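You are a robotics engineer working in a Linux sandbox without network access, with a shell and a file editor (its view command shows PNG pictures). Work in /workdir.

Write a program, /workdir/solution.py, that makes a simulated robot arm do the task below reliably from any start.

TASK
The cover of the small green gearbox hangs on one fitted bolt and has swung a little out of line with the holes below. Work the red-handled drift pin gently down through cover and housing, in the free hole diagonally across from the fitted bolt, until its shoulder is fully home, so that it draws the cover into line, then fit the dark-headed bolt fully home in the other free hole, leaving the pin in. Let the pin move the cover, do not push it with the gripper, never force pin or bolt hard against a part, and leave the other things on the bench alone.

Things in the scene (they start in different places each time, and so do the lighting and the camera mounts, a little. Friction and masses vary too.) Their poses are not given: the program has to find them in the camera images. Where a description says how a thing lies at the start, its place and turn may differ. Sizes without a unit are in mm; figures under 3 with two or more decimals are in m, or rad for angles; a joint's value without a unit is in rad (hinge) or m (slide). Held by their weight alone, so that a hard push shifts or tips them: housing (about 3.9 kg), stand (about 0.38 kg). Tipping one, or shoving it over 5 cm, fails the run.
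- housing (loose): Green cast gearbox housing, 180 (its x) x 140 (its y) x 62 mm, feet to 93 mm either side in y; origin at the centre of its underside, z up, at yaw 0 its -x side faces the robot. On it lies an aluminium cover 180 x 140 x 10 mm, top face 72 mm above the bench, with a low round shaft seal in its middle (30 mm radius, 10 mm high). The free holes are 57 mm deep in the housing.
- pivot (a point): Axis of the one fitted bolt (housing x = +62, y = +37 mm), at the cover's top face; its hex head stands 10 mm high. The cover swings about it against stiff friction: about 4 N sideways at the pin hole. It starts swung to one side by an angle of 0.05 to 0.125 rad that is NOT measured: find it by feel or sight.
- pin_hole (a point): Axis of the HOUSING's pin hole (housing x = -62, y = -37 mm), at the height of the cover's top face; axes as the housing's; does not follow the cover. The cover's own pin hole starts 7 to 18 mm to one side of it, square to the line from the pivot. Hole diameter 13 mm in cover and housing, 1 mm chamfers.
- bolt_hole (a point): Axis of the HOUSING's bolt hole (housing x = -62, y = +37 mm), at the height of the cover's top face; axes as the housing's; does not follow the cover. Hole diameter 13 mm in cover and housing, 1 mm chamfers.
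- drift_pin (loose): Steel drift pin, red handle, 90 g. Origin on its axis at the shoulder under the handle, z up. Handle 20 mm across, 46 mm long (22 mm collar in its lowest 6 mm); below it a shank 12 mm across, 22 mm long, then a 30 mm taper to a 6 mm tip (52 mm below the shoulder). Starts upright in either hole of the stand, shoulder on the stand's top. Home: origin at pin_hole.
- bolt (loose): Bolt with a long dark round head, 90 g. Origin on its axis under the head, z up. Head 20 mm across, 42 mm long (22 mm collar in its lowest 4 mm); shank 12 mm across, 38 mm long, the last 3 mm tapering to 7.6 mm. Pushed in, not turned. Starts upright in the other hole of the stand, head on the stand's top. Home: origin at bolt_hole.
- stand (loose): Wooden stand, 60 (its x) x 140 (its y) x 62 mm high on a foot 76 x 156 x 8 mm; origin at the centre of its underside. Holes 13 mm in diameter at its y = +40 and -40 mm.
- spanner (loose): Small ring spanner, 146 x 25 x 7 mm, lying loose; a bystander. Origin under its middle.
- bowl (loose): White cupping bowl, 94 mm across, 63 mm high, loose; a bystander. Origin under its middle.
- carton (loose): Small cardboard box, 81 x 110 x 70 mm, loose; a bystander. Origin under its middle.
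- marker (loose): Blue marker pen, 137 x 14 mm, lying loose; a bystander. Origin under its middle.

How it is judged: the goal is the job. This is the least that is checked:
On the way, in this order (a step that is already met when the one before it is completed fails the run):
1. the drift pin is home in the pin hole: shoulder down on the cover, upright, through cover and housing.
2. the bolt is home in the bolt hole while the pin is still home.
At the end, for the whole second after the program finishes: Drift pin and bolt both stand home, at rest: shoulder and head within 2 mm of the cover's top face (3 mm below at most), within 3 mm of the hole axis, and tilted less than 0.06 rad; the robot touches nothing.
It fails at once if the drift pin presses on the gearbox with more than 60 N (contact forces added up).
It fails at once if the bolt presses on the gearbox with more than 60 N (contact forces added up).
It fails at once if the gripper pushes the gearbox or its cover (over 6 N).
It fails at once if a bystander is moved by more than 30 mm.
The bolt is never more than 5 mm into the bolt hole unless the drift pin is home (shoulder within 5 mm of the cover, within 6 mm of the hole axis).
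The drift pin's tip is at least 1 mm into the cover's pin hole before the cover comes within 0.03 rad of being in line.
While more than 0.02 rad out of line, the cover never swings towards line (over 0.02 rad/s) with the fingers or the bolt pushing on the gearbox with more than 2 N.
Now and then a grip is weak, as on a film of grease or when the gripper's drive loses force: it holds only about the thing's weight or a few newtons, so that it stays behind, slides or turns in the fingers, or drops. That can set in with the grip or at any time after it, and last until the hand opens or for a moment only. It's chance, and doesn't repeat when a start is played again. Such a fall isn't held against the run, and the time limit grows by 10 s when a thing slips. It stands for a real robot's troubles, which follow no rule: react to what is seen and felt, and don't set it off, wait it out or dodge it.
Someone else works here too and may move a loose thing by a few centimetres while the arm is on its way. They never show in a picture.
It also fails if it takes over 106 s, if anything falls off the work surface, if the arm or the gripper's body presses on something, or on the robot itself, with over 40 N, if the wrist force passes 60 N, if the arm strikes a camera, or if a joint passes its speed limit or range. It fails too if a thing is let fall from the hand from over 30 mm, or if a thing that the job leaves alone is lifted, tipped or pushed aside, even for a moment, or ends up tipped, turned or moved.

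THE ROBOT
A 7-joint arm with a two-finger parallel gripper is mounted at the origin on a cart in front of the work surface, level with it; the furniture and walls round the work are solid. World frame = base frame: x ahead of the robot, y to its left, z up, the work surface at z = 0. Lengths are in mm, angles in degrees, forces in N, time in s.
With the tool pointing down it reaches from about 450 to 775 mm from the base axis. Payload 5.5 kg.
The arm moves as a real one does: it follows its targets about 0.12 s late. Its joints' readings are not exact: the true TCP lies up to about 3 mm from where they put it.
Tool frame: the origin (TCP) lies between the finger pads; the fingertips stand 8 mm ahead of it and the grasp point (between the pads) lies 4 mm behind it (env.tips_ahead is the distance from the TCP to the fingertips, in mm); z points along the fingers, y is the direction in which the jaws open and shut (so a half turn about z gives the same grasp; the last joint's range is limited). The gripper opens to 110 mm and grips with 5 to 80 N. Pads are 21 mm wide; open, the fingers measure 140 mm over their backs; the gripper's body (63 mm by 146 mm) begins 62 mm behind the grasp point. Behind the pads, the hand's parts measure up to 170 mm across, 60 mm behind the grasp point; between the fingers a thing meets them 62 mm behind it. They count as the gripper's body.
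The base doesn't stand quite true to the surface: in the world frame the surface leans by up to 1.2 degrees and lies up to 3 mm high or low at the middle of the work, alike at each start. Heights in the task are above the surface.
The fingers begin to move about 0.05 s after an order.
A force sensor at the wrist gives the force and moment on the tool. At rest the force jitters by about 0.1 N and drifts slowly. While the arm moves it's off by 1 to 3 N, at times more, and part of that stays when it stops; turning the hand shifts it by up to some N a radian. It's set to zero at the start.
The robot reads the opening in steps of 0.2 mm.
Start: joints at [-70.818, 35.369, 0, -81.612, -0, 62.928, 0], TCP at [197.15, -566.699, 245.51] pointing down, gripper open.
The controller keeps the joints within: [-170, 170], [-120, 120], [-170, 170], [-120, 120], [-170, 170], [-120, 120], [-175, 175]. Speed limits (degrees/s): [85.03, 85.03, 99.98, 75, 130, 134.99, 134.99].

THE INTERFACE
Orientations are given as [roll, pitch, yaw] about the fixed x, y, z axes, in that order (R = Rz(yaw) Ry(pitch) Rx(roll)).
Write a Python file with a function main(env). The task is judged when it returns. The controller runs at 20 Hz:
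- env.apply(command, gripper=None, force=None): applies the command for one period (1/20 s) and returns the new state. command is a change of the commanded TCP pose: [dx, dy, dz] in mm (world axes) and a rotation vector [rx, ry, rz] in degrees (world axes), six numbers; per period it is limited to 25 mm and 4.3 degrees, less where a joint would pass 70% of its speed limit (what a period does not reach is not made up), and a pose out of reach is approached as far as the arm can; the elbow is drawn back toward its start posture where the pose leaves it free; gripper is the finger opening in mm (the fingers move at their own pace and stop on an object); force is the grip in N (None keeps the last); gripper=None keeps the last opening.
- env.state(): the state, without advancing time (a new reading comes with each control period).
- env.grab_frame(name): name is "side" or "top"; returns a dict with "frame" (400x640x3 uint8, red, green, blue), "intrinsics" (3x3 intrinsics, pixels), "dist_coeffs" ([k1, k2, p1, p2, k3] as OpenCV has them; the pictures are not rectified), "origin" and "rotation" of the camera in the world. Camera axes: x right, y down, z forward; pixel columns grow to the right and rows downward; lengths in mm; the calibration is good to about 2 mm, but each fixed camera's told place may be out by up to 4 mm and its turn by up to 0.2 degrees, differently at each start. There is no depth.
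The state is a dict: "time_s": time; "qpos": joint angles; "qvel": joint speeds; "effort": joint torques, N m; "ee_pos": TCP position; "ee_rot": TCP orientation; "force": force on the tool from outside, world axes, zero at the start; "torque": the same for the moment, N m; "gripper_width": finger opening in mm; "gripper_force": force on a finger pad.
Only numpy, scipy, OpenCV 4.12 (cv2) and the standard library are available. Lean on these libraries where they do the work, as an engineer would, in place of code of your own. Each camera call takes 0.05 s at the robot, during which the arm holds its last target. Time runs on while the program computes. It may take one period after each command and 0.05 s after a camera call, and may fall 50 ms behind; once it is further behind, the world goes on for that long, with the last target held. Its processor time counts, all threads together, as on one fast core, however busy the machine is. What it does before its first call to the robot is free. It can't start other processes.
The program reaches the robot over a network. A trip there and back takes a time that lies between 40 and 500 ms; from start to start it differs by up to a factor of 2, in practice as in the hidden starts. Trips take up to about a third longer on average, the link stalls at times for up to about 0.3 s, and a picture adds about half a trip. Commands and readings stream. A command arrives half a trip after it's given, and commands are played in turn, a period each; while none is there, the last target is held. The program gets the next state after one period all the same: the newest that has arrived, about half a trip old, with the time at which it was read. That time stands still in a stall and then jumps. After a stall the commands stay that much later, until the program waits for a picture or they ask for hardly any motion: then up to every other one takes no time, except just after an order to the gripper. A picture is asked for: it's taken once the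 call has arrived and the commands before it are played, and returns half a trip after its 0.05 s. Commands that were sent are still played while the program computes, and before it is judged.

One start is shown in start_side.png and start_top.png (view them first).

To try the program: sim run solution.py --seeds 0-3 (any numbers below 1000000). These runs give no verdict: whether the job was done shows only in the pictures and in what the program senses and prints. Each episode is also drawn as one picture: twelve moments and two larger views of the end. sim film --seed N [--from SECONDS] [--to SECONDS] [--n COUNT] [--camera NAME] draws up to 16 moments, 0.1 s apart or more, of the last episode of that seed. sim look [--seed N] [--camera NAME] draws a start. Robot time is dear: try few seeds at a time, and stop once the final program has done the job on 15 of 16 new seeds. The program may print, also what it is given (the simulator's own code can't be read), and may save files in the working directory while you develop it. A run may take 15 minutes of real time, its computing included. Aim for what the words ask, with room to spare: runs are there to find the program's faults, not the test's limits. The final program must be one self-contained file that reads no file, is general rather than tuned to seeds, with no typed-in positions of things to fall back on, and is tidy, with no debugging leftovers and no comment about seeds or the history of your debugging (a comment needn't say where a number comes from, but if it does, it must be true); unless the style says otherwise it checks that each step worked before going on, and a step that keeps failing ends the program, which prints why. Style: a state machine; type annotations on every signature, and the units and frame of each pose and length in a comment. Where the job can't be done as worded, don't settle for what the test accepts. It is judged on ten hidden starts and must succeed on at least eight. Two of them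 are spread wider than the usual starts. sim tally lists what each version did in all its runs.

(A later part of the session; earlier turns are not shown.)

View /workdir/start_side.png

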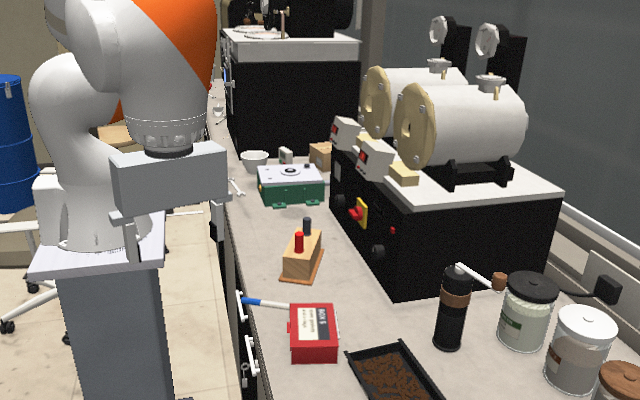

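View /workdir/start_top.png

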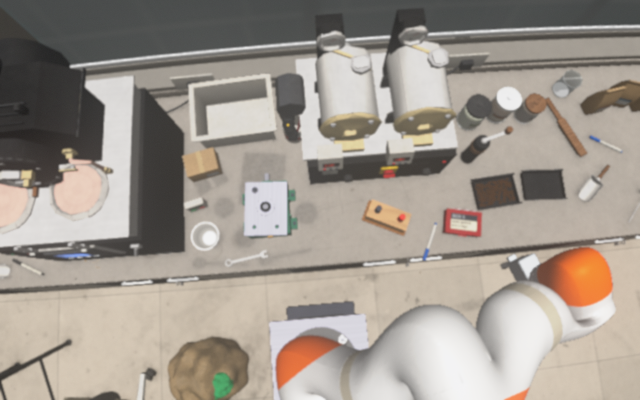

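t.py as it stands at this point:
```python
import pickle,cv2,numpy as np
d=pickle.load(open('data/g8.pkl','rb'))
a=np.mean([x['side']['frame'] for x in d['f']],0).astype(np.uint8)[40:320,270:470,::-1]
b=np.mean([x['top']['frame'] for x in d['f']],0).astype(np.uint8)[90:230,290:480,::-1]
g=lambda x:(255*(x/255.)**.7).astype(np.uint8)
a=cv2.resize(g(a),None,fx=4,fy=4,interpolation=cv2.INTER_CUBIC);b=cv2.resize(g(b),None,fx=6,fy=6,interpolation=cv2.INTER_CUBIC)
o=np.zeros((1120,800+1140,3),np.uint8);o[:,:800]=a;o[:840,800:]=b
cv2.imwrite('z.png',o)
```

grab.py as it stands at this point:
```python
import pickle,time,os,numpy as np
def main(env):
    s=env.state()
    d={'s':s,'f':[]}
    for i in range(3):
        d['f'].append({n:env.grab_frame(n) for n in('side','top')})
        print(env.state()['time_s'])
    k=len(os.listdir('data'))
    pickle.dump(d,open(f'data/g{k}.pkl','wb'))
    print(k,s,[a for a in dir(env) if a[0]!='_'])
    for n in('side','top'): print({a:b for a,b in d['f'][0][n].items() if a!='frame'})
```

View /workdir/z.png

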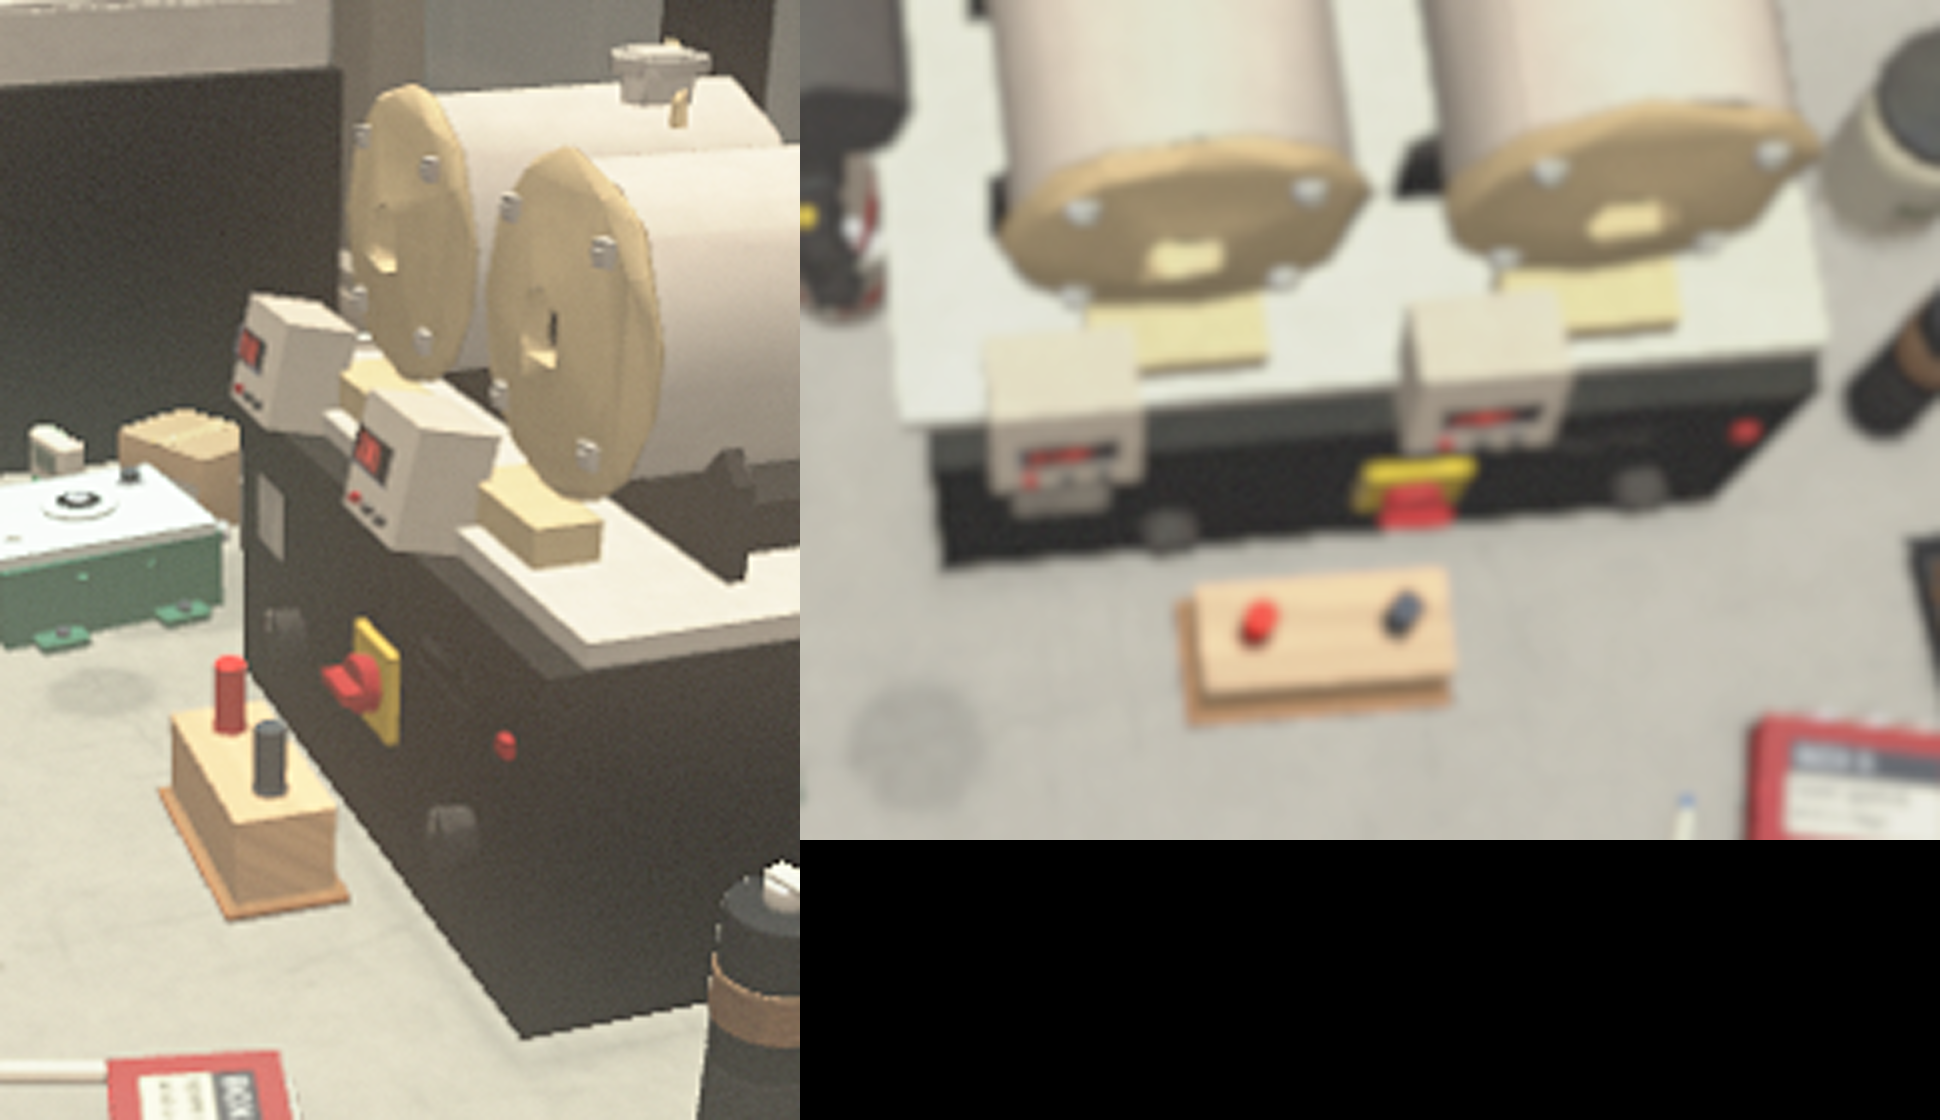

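```bash
cd /workdir; cat > t.py <<'E'
import pickle,cv2,numpy as np
from scipy.spatial.transform import Rotation as R
d=pickle.load(open('data/g8.pkl','rb'))['f'][0]
def ray(f,uv):
    p=cv2.undistortPoints(np.array([[uv]],float),f['intrinsics'],f['dist_coeffs'])[0,0]
    v=R.from_euler('xyz',f['rotation'],degrees=True).apply([*p,1]);return f['origin'],v/np.linalg.norm(v)
def tri(s,t):
    A=0;b=0
    for o,v in(ray(d['side'],(270+s[0]/4-.5,40+s[1]/4-.5)),ray(d['top'],(290+(t[0]-800)/6-.5,90+t[1]/6-.5))):
        M=np.eye(3)-np.outer(v,v);A=A+M;b=b+M@o
    return np.linalg.solve(A,b).round()
for n,s,t in[('box2 lowfront',(388,548),(1558,445)),('box2 topfront',(418,428),(1570,365)),('box1 lowfront',(270,428),(1140,480)),('box1 left',(231,400),(995,492)),('switch',(335,680),(1420,525)),('corner',(524,1038),(1715,497)),('cornerL',(245,672),(942,570)),('drum lip',(535,360),(1625,225)),('drumtop',(570,150),(1660,105)),('pin',(230,663),(1262,615)),('bolt',(270,728),(1408,607)),('grinder',(780,885),(1940,310))]: print(n,tri(s,t))
E
python3 t.py
```

```text
box2 lowfront [ 585. -329.  228.]
box2 topfront [ 604. -323.  290.]
box1 lowfront [ 588. -121.  226.]
box1 left [588. -48. 223.]
switch [ 576. -274.  128.]
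corner [ 605. -472.   15.]
cornerL [605. -16.  11.]
drum lip [ 656. -348.  327.]
drumtop [ 672. -342.  428.]
pin [ 540. -187.  105.]
bolt [ 539. -267.  101.]
grinder [ 669. -571.  148.]
```

```bash
cd /workdir; cat > touch.py <<'E'
import pickle,numpy as np
from scipy.spatial.transform import Rotation as R
def main(env):
    s=env.state();P=s['ee_pos'].copy();Q=R.from_euler('xyz',s['ee_rot'],degrees=True);log=[]
    def step(p,q,g=None,f=None):
        nonlocal P,Q,s
        s=env.apply(np.r_[p-P,(q*Q.inv()).as_rotvec(degrees=True)],g,f);P=p.copy();Q=q
        log.append(np.r_[s['time_s'],P,s['ee_pos'],s['force'],s['torque'],s['gripper_width'],s['gripper_force'],s['ee_rot']])
    def move(p,q=None,v=250,g=None):
        p=np.array(p,float);q=Q if q is None else q;p0,q0=P,Q;rv=(q*q0.inv()).as_rotvec()
        d=np.linalg.norm(p-p0);n=int(20*max(1.5*d/v,np.sqrt(6*d/1000),1.5*np.degrees(np.linalg.norm(rv))/50))+1
        for i in range(1,n+1):
            t=i/n;t=t*t*(3-2*t);step(p0+t*(p-p0),R.from_rotvec(rv*t)*q0,g)
    def hold(n):
        for i in range(n):step(P,Q)
    D=R.from_euler('xyz',[180,0,180],degrees=True)
    move([450,-380,200],D,g=0)
    for x,y in[(450,-400),(440,-120),(540,-120),(450,50),(570,60)]:
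        move([x,y,P[2]]);move([x,y,22]);hold(10);f0=s['force'].copy()
        print('at',P,s['ee_pos'].round(2),f0.round(2),s['qpos'].round(0))
        while s['force'][2]-f0[2]<3 and P[2]>-5: step(P-[0,0,.2],Q)
        hold(8);print(' touch',P,s['ee_pos'].round(2),(s['force']-f0).round(2))
        move([x,y,170 if y<-300 else 60])
    pickle.dump(np.array(log),open('touch.pkl','wb'))
E
sim run touch.py --seeds 2; python3 -c "import matplotlib;print(matplotlib.__version__)"
```

```text
seed 2: stopped at 8.32 s: the force at the wrist passed 60 N (8.32 s)
  peaks (forces smoothed over 0.04 s; joint_speed as a share of its limit): {'wrist_N': 60.42, 'joint_speed': 0.26}
  printed:
    at [ 450. -400.   22.] [ 449.95 -399.95   22.12] [-0.13  0.86 -0.19] [-45.  55.   5. -85.  -7.  41. -37.]
seed 2 drawn, picture: /workdir/pics/film_11_2.png
1 run
Traceback (most recent call last):
  File "<string>", line 1, in <module>
    import matplotlib;print(matplotlib.__version__)
    ^^^^^^^^^^^^^^^^^
ModuleNotFoundError: No module named 'matplotlib'
```

View /workdir/pics/film_11_2.png

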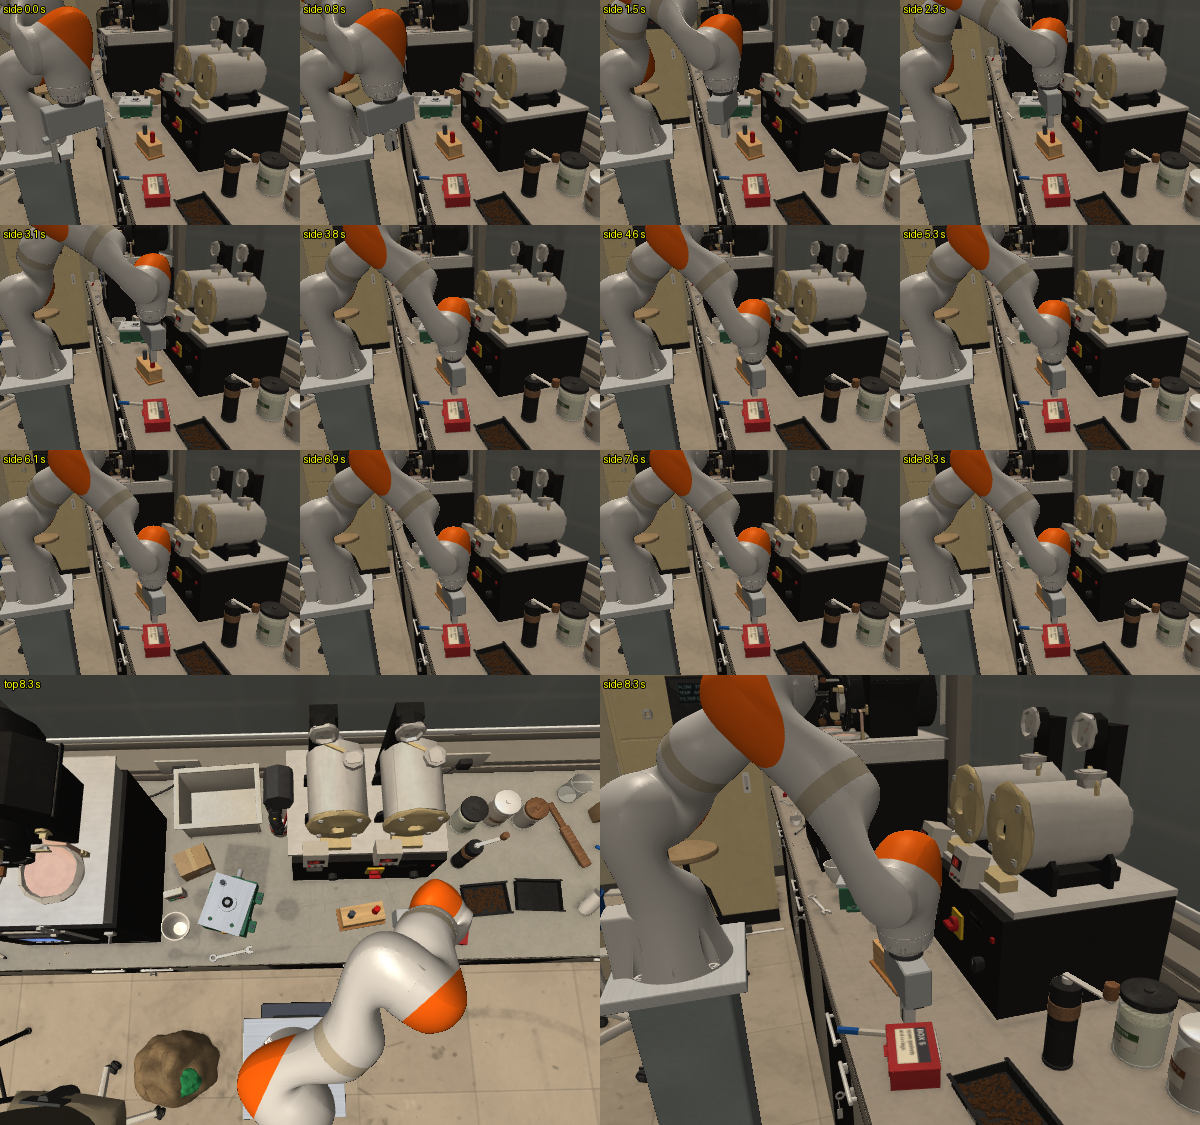

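```bash
cd /workdir; python3 - <<'E'
s=open('touch.py').read()
i=s.index("    for x,y in[")
s=s[:i]+'''    z=12
    for x,y in[(450,-400),(440,-120),(550,-120),(450,20),(570,30)]:
        move([x,y,P[2]]);move([x,y,z]);hold(10);f0=s['force'].copy()
        print('at',P,s['ee_pos'].round(2),f0.round(2),s['qpos'].round(0))
        n=len(log)
        while s['force'][2]-f0[2]<2 and P[2]>-5: step(P-[0,0,.06],Q)
        z=s['ee_pos'][2]+5
        hold(6);print(' touch',P,s['ee_pos'].round(2),(s['force']-f0).round(2))
        if y<-300 or x>560: print(np.array(log)[-12:,[0,3,6,7,8,9]].round(2))
        move([x,y,170 if y<-300 else 60])
        pickle.dump(np.array(log),open('touch.pkl','wb'))
'''
open('touch.py','w').write(s)
E
sim run touch.py --seeds 2
```

```text
seed 2: stopped at 17.47 s: the arm or the gripper's body pressed on something with over 40 N (gripper body/arm wrist3 on roaster_twin_c30) (17.47 s)
  peaks (forces smoothed over 0.04 s; joint_speed as a share of its limit): {'wrist_N': 70.22, 'joint_speed': 0.42}
  printed:
    at [ 450. -400.   12.] [ 449.94 -399.95   12.14] [ 0.24  0.82 -0.23] [-45.  56.   5. -85.  -7.  40. -37.]
     touch [ 450.   -400.      7.56] [ 450.01 -400.02    7.99] [-3.23  2.91 13.65]
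    [[ 7.5   7.86  8.38 -0.27  0.98  0.22]
     [ 7.58  7.8   8.29 -0.11  1.11  0.1 ]
     [ 7.62  7.74  8.23 -0.37  1.23  0.03]
     [ 7.67  7.68  8.18 -0.23  1.19  0.21]
     [ 7.72  7.62  8.11 -0.27  1.15  1.07]
     [ 7.78  7.56  8.08 -0.57  1.64  2.95]
     [ 7.82  7.56  8.06 -1.25  2.02  4.72]
     [ 7.83  7.56  8.05 -1.14  1.82  5.15]
     [ 7.88  7.56  8.04 -1.74  2.18  7.01]
     [ 7.98  7.56  8.01 -2.48  3.01 10.8 ]
     [ 8.01  7.56  8.   -2.75  3.47 12.05]
     [ 8.04  7.56  7.99 -2.99  3.73 13.42]]
    at [ 440.        -120.          13.0840088] [ 439.89 -119.96   13.29] [-0.23  1.24  0.12] [ -16.   45.    1. -112.   -2.   23.  -13.]
     touch [ 440.        -120.           9.2440088] [ 439.97 -119.98    9.5 ] [-4.16  1.61 20.79]
seed 2 drawn, picture: /workdir/pics/film_12_2.png
1 run
```

```bash
cd /workdir; cat > vis.py <<'E'
from __future__ import annotations

from dataclasses import dataclass
from enum import Enum, auto
from typing import Any, Callable

import cv2
import numpy as np
from scipy.spatial.transform import Rotation

Array = np.ndarray

# ---------------------------------------------------------------- geometry
# Bench frame: the world frame leant and raised so that the bench is its z = 0.
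BENCH_TURN = Rotation.from_rotvec([0.3, 0.0, 0.0], degrees=True)  # bench -> world
BENCH_ORIGIN = np.array([0.0, 0.0, 2.0])  # mm, world frame

COVER_TOP = 72.0  # mm above the bench
COVER_THICKNESS = 10.0  # mm
STAND_TOP = 62.0  # mm above the bench
PIVOT = np.array([62.0, 37.0])  # mm, housing frame
PIN_HOLE = np.array([-62.0, -37.0])  # mm, housing frame
BOLT_HOLE = np.array([-62.0, 37.0])  # mm, housing frame
STAND_HOLES = np.array([[0.0, 40.0], [0.0, -40.0]])  # mm, stand frame
UP = np.array([0.0, 0.0, 1.0])


def turn(angle: float) -> Array:
    """2-D rotation matrix for an angle in rad."""
    return np.array([[np.cos(angle), -np.sin(angle)], [np.sin(angle), np.cos(angle)]])


def place(pose: Array, points: Array) -> Array:
    """Points (mm, own frame, 2-D or 3-D) of a thing at pose [x mm, y mm, yaw rad], in the bench frame."""
    moved = np.array(points, float)
    moved[..., :2] = moved[..., :2] @ turn(pose[2]).T + pose[:2]
    return moved


def cover_pose(gearbox: Array) -> Array:
    """Cover [x, y, yaw] of a gearbox [x, y, yaw, swing] (mm and rad, bench frame)."""
    yaw = gearbox[2] + gearbox[3]
    return np.r_[place(gearbox, PIVOT) - turn(yaw) @ PIVOT, yaw]


# ---------------------------------------------------------------- vision
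class View:
    """One picture and its camera."""

    def __init__(self, frame: dict[str, Any]) -> None:
        self.image = frame["frame"].astype(np.float32)  # red, green, blue
        self.intrinsics = np.array(frame["intrinsics"], float)  # px
        self.distortion = np.array(frame["dist_coeffs"], float)
        self.origin = BENCH_TURN.inv().apply(frame["origin"] - BENCH_ORIGIN)  # mm, bench frame
        self.axes = (BENCH_TURN.inv() * Rotation.from_euler("xyz", frame["rotation"], degrees=True)).as_matrix()

    def project(self, points: Array) -> Array:
        """Pixels of points in mm, bench frame."""
        local = (np.atleast_2d(points) - self.origin) @ self.axes
        zero = np.zeros(3)
        return cv2.projectPoints(local, zero, zero, self.intrinsics, self.distortion)[0].reshape(-1, 2)

    def plan(self, height: float) -> Array:
        """The picture laid flat on the plane `height` mm above the bench; rows along x, columns along y."""
        x, y = np.meshgrid(PLAN_X[::8], PLAN_Y[::8], indexing="ij")
        ...


Face = tuple[str, Array]  # name of a paint, corners in mm (bench frame) of a convex patch


def prism(paint: str, outline: Array, low: float, high: float, eye: Array) -> list[Face]:
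    """Visible faces of an upright prism: anticlockwise outline, heights and eye in mm, bench frame."""
    count = len(outline)
    bottom, top = np.c_[outline, np.full(count, low)], np.c_[outline, np.full(count, high)]
    if count > 4:
        return [(paint + " side", np.vstack([bottom, top])), (paint + " top", top)]
    faces = []
    for i in range(count):
        j = (i + 1) % count
        along, sight = outline[j] - outline[i], eye[:2] - outline[i]
        if along[1] * sight[0] > along[0] * sight[1]:
            faces.append((f"{paint} {i}", np.array([bottom[i], bottom[j], top[j], top[i]])))
    return faces + [(paint + " top", top)]


def rectangle(pose: Array, size: tuple[float, float], centre: tuple[float, float] = (0.0, 0.0)) -> Array:
    """Outline (mm, bench frame) of a rectangle whose size and centre are in mm in the frame `pose`."""
    return place(pose, np.array([[-1, -1], [1, -1], [1, 1], [-1, 1]]) * size / 2 + centre)


RING = np.c_[np.cos(np.arange(12) * np.pi / 6), np.sin(np.arange(12) * np.pi / 6)]
D = dict(fx=55., fl=36., fh=8., sh=4., rr=17., rh=9., ir=9., pr=10., hr=6.5)

def gearbox_faces(gearbox: Array, eye: Array) -> list[Face]:
    """The gearbox at [x, y, yaw, swing] (mm and rad, bench frame) as seen from `eye`, back to front."""
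    cover = cover_pose(gearbox)
    near = np.sign((turn(-gearbox[2]) @ (eye[:2] - gearbox[:2]))[1])

    def feet(side: float) -> list[Face]:
        return [face for x in (-D['fx'], D['fx'])
                for face in prism("green", rectangle(gearbox, (D['fl'], 23), (x, side * 81.5)), 0, D['fh'], eye)
                + prism("stud", place(gearbox, 6 * RING + (x, side * 82)), D['fh'], D['fh']+4, eye)]

    faces = feet(-near) + prism("green", rectangle(gearbox, (180, 140)), 0, 62, eye) + feet(near)
    faces += prism("cover", rectangle(cover, (180, 140)), 62, COVER_TOP, eye)
    for hole in (PIN_HOLE, BOLT_HOLE):
        faces += prism("hole", place(cover, D['hr'] * RING + hole), COVER_TOP, COVER_TOP, eye)[1:]
    faces += prism("pivot", place(cover, D['pr'] * RING + PIVOT), COVER_TOP, COVER_TOP + 10, eye)
    faces += prism("boss", place(cover, 30 * RING), COVER_TOP, COVER_TOP + D['sh'], eye)
    faces += prism("seal", place(cover, D['rr'] * RING), COVER_TOP + D['sh'], COVER_TOP + D['rh'], eye)
    return faces + prism("shaft", place(cover, D['ir'] * RING), COVER_TOP + D['rh'], COVER_TOP + 10, eye)


def stand_faces(stand: Array, eye: Array) -> list[Face]:
    """The stand at [x, y, yaw] (mm and rad, bench frame) with a handle in each hole, back to front."""
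    faces = prism("foot", rectangle(stand, (76, 156)), 0, 8, eye)
    faces += prism("wood", rectangle(stand, (60, 140)), 8, STAND_TOP, eye)
    holes = place(stand, STAND_HOLES)
    for i in np.argsort(-np.linalg.norm(holes - eye[:2], axis=1)):
        faces += prism(f"handle{i}", holes[i] + 10.2 * RING, STAND_TOP, STAND_TOP + 44, eye)
    return faces


class Overlay:
    """Draws a model over a window of one view, in the colours that explain the picture best."""

    FINE = 5  # drawn pixels per picture pixel

    def __init__(self, view: View, faces: list[Face], blur: float) -> None:
        self.view, self.blur = view, blur  # blur of the lens, px
        pixels = view.project(np.vstack([corners for _, corners in faces]))
        self.low = np.maximum(pixels.min(0).astype(int) - 9, 0)  # px
        high = np.minimum(pixels.max(0).astype(int) + 10, view.image.shape[1::-1])  # px
        self.size = tuple(int(n) for n in high - self.low)
        self.window = view.image[self.low[1]:high[1], self.low[0]:high[0]]
        self.paints: dict[str, int] = {}
        self.colours = np.zeros((1, 256, 4), np.uint8)
        self.background = self.window
        self.used = np.ones(self.window.shape[:2], bool)

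    def labels(self, faces: list[Face], shift: Array) -> Array:
        """Fine picture of paint numbers, with the model moved by `shift` px."""
        pixels = self.view.project(np.vstack([corners for _, corners in faces])) + shift - self.low
        fixed = np.round(((pixels + 0.5) * self.FINE - 0.5) * 16).astype(np.int32)
        canvas = np.zeros((self.size[1] * self.FINE, self.size[0] * self.FINE), np.uint8)
        start = 0
        for paint, corners in faces:
            number = self.paints.setdefault(paint, len(self.paints) + 1)
            cv2.fillConvexPoly(canvas, cv2.convexHull(fixed[start:start + len(corners)]), number, shift=4)
            start += len(corners)
        return canvas

    def shrink(self, fine: Array) -> Array:
        """A fine picture as the camera would see it."""
        small = cv2.resize(fine, self.size, interpolation=cv2.INTER_AREA).astype(np.float32)
        return cv2.GaussianBlur(small, (0, 0), self.blur)

    def learn(self, faces: list[Face], shift: Array, margin: int) -> None:
        """Estimate the paints, and the background from `margin` px outside the model."""
        labels = self.labels(faces, shift)
        shares = np.stack([self.shrink(cv2.compare(labels, n, cv2.CMP_EQ)) for n in self.paints.values()], -1) / 255
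        inside = shares.sum(-1)
        grown = cv2.dilate((inside > 0.5).astype(np.uint8), cv2.getStructuringElement(cv2.MORPH_ELLIPSE, (2 * margin + 1,) * 2))
        outside = (1 - grown).astype(np.float32)
        self.background = (cv2.GaussianBlur(self.window * outside[..., None], (0, 0), 2)
                           / (cv2.GaussianBlur(outside, (0, 0), 2)[..., None] + 1e-6))
        self.used = grown > 0
        design = shares[self.used]
        seen = (self.window - self.background * (1 - inside[..., None]))[self.used]
        weight = np.ones((len(seen), 1), np.float32)
        for _ in range(3):
            normal = design.T @ (weight * design) + 0.02 * np.eye(design.shape[1])
            colours = np.linalg.solve(normal, design.T @ (weight * seen) + 0.02 * 128)
            weight = trust(design @ colours - seen)[:, None]
        self.colours[0, 1:len(colours) + 1] = np.c_[np.clip(colours, 0, 255), np.full(len(colours), 255)]

    def error(self, faces: list[Face], shift: Array) -> Array:
        """Drawn minus seen colours over the window."""
        drawn = self.shrink(cv2.LUT(cv2.merge([self.labels(faces, shift)] * 4), self.colours))
        return drawn[..., :3] + self.background * (1 - drawn[..., 3:] / 255) - self.window


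def trust(error: Array) -> Array:
    """Cauchy weight of each pixel's colour error, so that clutter and occlusion count for little."""
    return 1 / (1 + (error ** 2).sum(-1) / 45.0 ** 2)


def fit(draw, start, steps, overlays, rounds=(2,1.5,1,1,0,0,0), dbg=None):
    """draw(params, overlay) -> faces, shift"""
    params = np.array(start, float)
    for soften in rounds:
        normal, gradient, cost = 1e-6*np.eye(len(params)), np.zeros(len(params)), []
        for overlay in overlays:
            overlay.learn(*draw(params, overlay), 3 if soften else 2)
            def error(p):
                e = overlay.error(*draw(p, overlay))
                return (cv2.GaussianBlur(e, (0, 0), soften) if soften else e)[overlay.used]
            now = error(params)
            slopes = np.stack([(error(params + d) - error(params - d)).ravel() / 2 for d in np.diag(steps)], 1)
            weight = np.repeat(trust(now), 3)
            normal += slopes.T @ (slopes * weight[:, None])
            gradient += slopes.T @ (now.ravel() * weight)
            cost.append(1 - weight.mean())
        params -= steps * np.clip(1.4*np.linalg.solve(normal, gradient), -4, 4)
        if dbg: print(params.round(3),np.round(cost,4))
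    return params, cost
E
cat > t.py <<'E'
import pickle,time,sys
import vis
from vis import *
cv2.setNumThreads(1)
# rough starts read off the rectified pictures (px in the montage)
G={0:(189,183,0),1:(271,482-336,.2),2:(196,863-672,-.05),3:(197,1228-1008,-.33),4:(224,1573-1344,0),5:(1027-760,194,-.06),6:(989-760,491-336,-.1),7:(1005-760,833-672,-.03),8:(974-760,1219-1008,.1),9:(979-760,1499-1344,.09)}
def draw(p,o): return gearbox_faces(p[:4],o.view.origin),(p[4:6] if o.blur<.8 else np.zeros(2))
def show(o,faces,sh,k=5):
    e=o.error(faces,sh);a=np.hstack([o.window,e+o.window,128+2*e*o.used[...,None]])
    a=cv2.resize(np.clip(a,0,255).astype(np.uint8)[...,::-1],None,fx=k,fy=k,interpolation=cv2.INTER_NEAREST);return a
def montage(rows,name='z.png'):
    H=[max(a.shape[0] for a in r) for r in rows];W=max(sum(a.shape[1] for a in r) for r in rows)
    out=np.zeros((sum(H),W,3),np.uint8);y=0
    for r,h in zip(rows,H):
        x=0
        for a in r: out[y:y+a.shape[0],x:x+a.shape[1]]=a;x+=a.shape[1]
        y+=h
    cv2.imwrite(name,out)
if __name__=='__main__':
  rows=[];res={}
  for k,(u,v,yaw) in G.items():
    d=pickle.load(open(f'data/g{k}.pkl','rb'))['f'][0];top,side=View(d['top']),View(d['side'])
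    c=np.array([800-1.25*v-2,450-1.25*u,yaw]);out=[]
    for sw in(-.09,.09):
        t=time.time()
        p=np.r_[place(c,PIVOT)-turn(yaw-sw)@PIVOT,yaw-sw,sw,0,0]
        ov=[Overlay(w,gearbox_faces(p,w.origin),b) for w,b in((top,1.0),(side,.45))]
        p,cost=fit(draw,p,np.array([1.2,1.2,.015,.015,.4,.4]),ov)
        print(k,p.round(3),np.round(cost,4),round(time.time()-t,2));out.append((sum(cost),p,ov))
    _,p,ov=min(out,key=lambda a:a[0]);res[k]=p
    if k in(0,1,4,7,8):rows.append([show(o,*draw(p,o),k=4) for o in ov])
  montage(rows);pickle.dump(res,open('res.pkl','wb'))
E
OMP_NUM_THREADS=1 python3 t.py
```

View /workdir/z.png

```text
0 [ 5.68811e+02  2.07361e+02  1.01000e-01 -9.00000e-02 -1.31600e+00
  9.35000e-01] [0.0813 0.165 ] 0.46
0 [ 5.68655e+02  2.07474e+02  9.70000e-02 -8.70000e-02 -1.31500e+00
  9.29000e-01] [0.0819 0.1653] 0.42
1 [ 6.16706e+02  1.04758e+02  2.70000e-01 -1.00000e-01  2.37400e+00
  1.65100e+00] [0.0694 0.448 ] 0.44
1 [ 6.14361e+02  1.08255e+02  2.05000e-01 -3.70000e-02  1.64700e+00
  1.61800e+00] [0.1    0.4966] 0.4
2 [ 5.59627e+02  1.96663e+02  3.90000e-02 -1.10000e-01  6.87000e-01
  1.44500e+00] [0.0649 0.1447] 0.43
2 [ 5.59515e+02  1.96864e+02  3.50000e-02 -1.06000e-01  6.33000e-01
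  1.45300e+00] [0.0691 0.1425] 0.43
3 [ 5.20961e+02  1.98804e+02 -2.61000e-01 -6.80000e-02 -1.31500e+00
 -7.58000e-01] [0.0724 0.135 ] 0.45
3 [ 5.20857e+02  1.98846e+02 -2.63000e-01 -6.70000e-02 -1.26700e+00
 -7.62000e-01] [0.0727 0.1346] 0.43
4 [ 5.12826e+02  1.61207e+02  1.12000e-01 -1.16000e-01 -8.56000e-01
 -3.32000e-01] [0.0555 0.1432] 0.43
4 [ 5.12716e+02  1.61316e+02  1.09000e-01 -1.13000e-01 -8.40000e-01
 -3.05000e-01] [0.0562 0.1415] 0.45
5 [ 5.53434e+02  1.11086e+02  2.00000e-03 -6.80000e-02  9.94000e-01
  1.61300e+00] [0.0648 0.1643] 0.46
5 [ 5.53036e+02  1.11614e+02 -1.10000e-02 -5.80000e-02  9.10000e-01
  1.65000e+00] [0.0698 0.1669] 0.4
6 [ 6.03100e+02  1.55915e+02 -4.00000e-03 -1.03000e-01 -4.42000e-01
  2.11000e-01] [0.0636 0.2428] 0.39
6 [ 6.02766e+02  1.56095e+02 -1.60000e-02 -9.50000e-02 -6.05000e-01
  2.76000e-01] [0.0684 0.2493] 0.41
7 [ 5.97307e+02  1.36272e+02  7.80000e-02 -1.09000e-01  1.52700e+00
 -6.87000e-01] [0.0524 0.3192] 0.38
7 [ 5.91701e+02  1.45094e+02 -7.30000e-02  3.40000e-02  1.47300e+00
 -5.62000e-01] [0.095  0.3164] 0.4
8 [ 5.31390e+02  1.78284e+02  1.63000e-01 -4.80000e-02  5.36000e-01
  2.55000e-01] [0.0705 0.1262] 0.42
8 [ 5.31363e+02  1.78299e+02  1.61000e-01 -4.70000e-02  5.15000e-01
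  2.66000e-01] [0.0704 0.1254] 0.4
9 [ 6.02778e+02  1.70124e+02  1.64000e-01 -7.00000e-02 -2.98900e+00
  9.27000e-01] [0.0604 0.2479] 0.4
9 [ 6.02818e+02  1.70355e+02  1.57000e-01 -6.40000e-02 -3.08800e+00
  9.29000e-01] [0.0651 0.2524] 0.47
```

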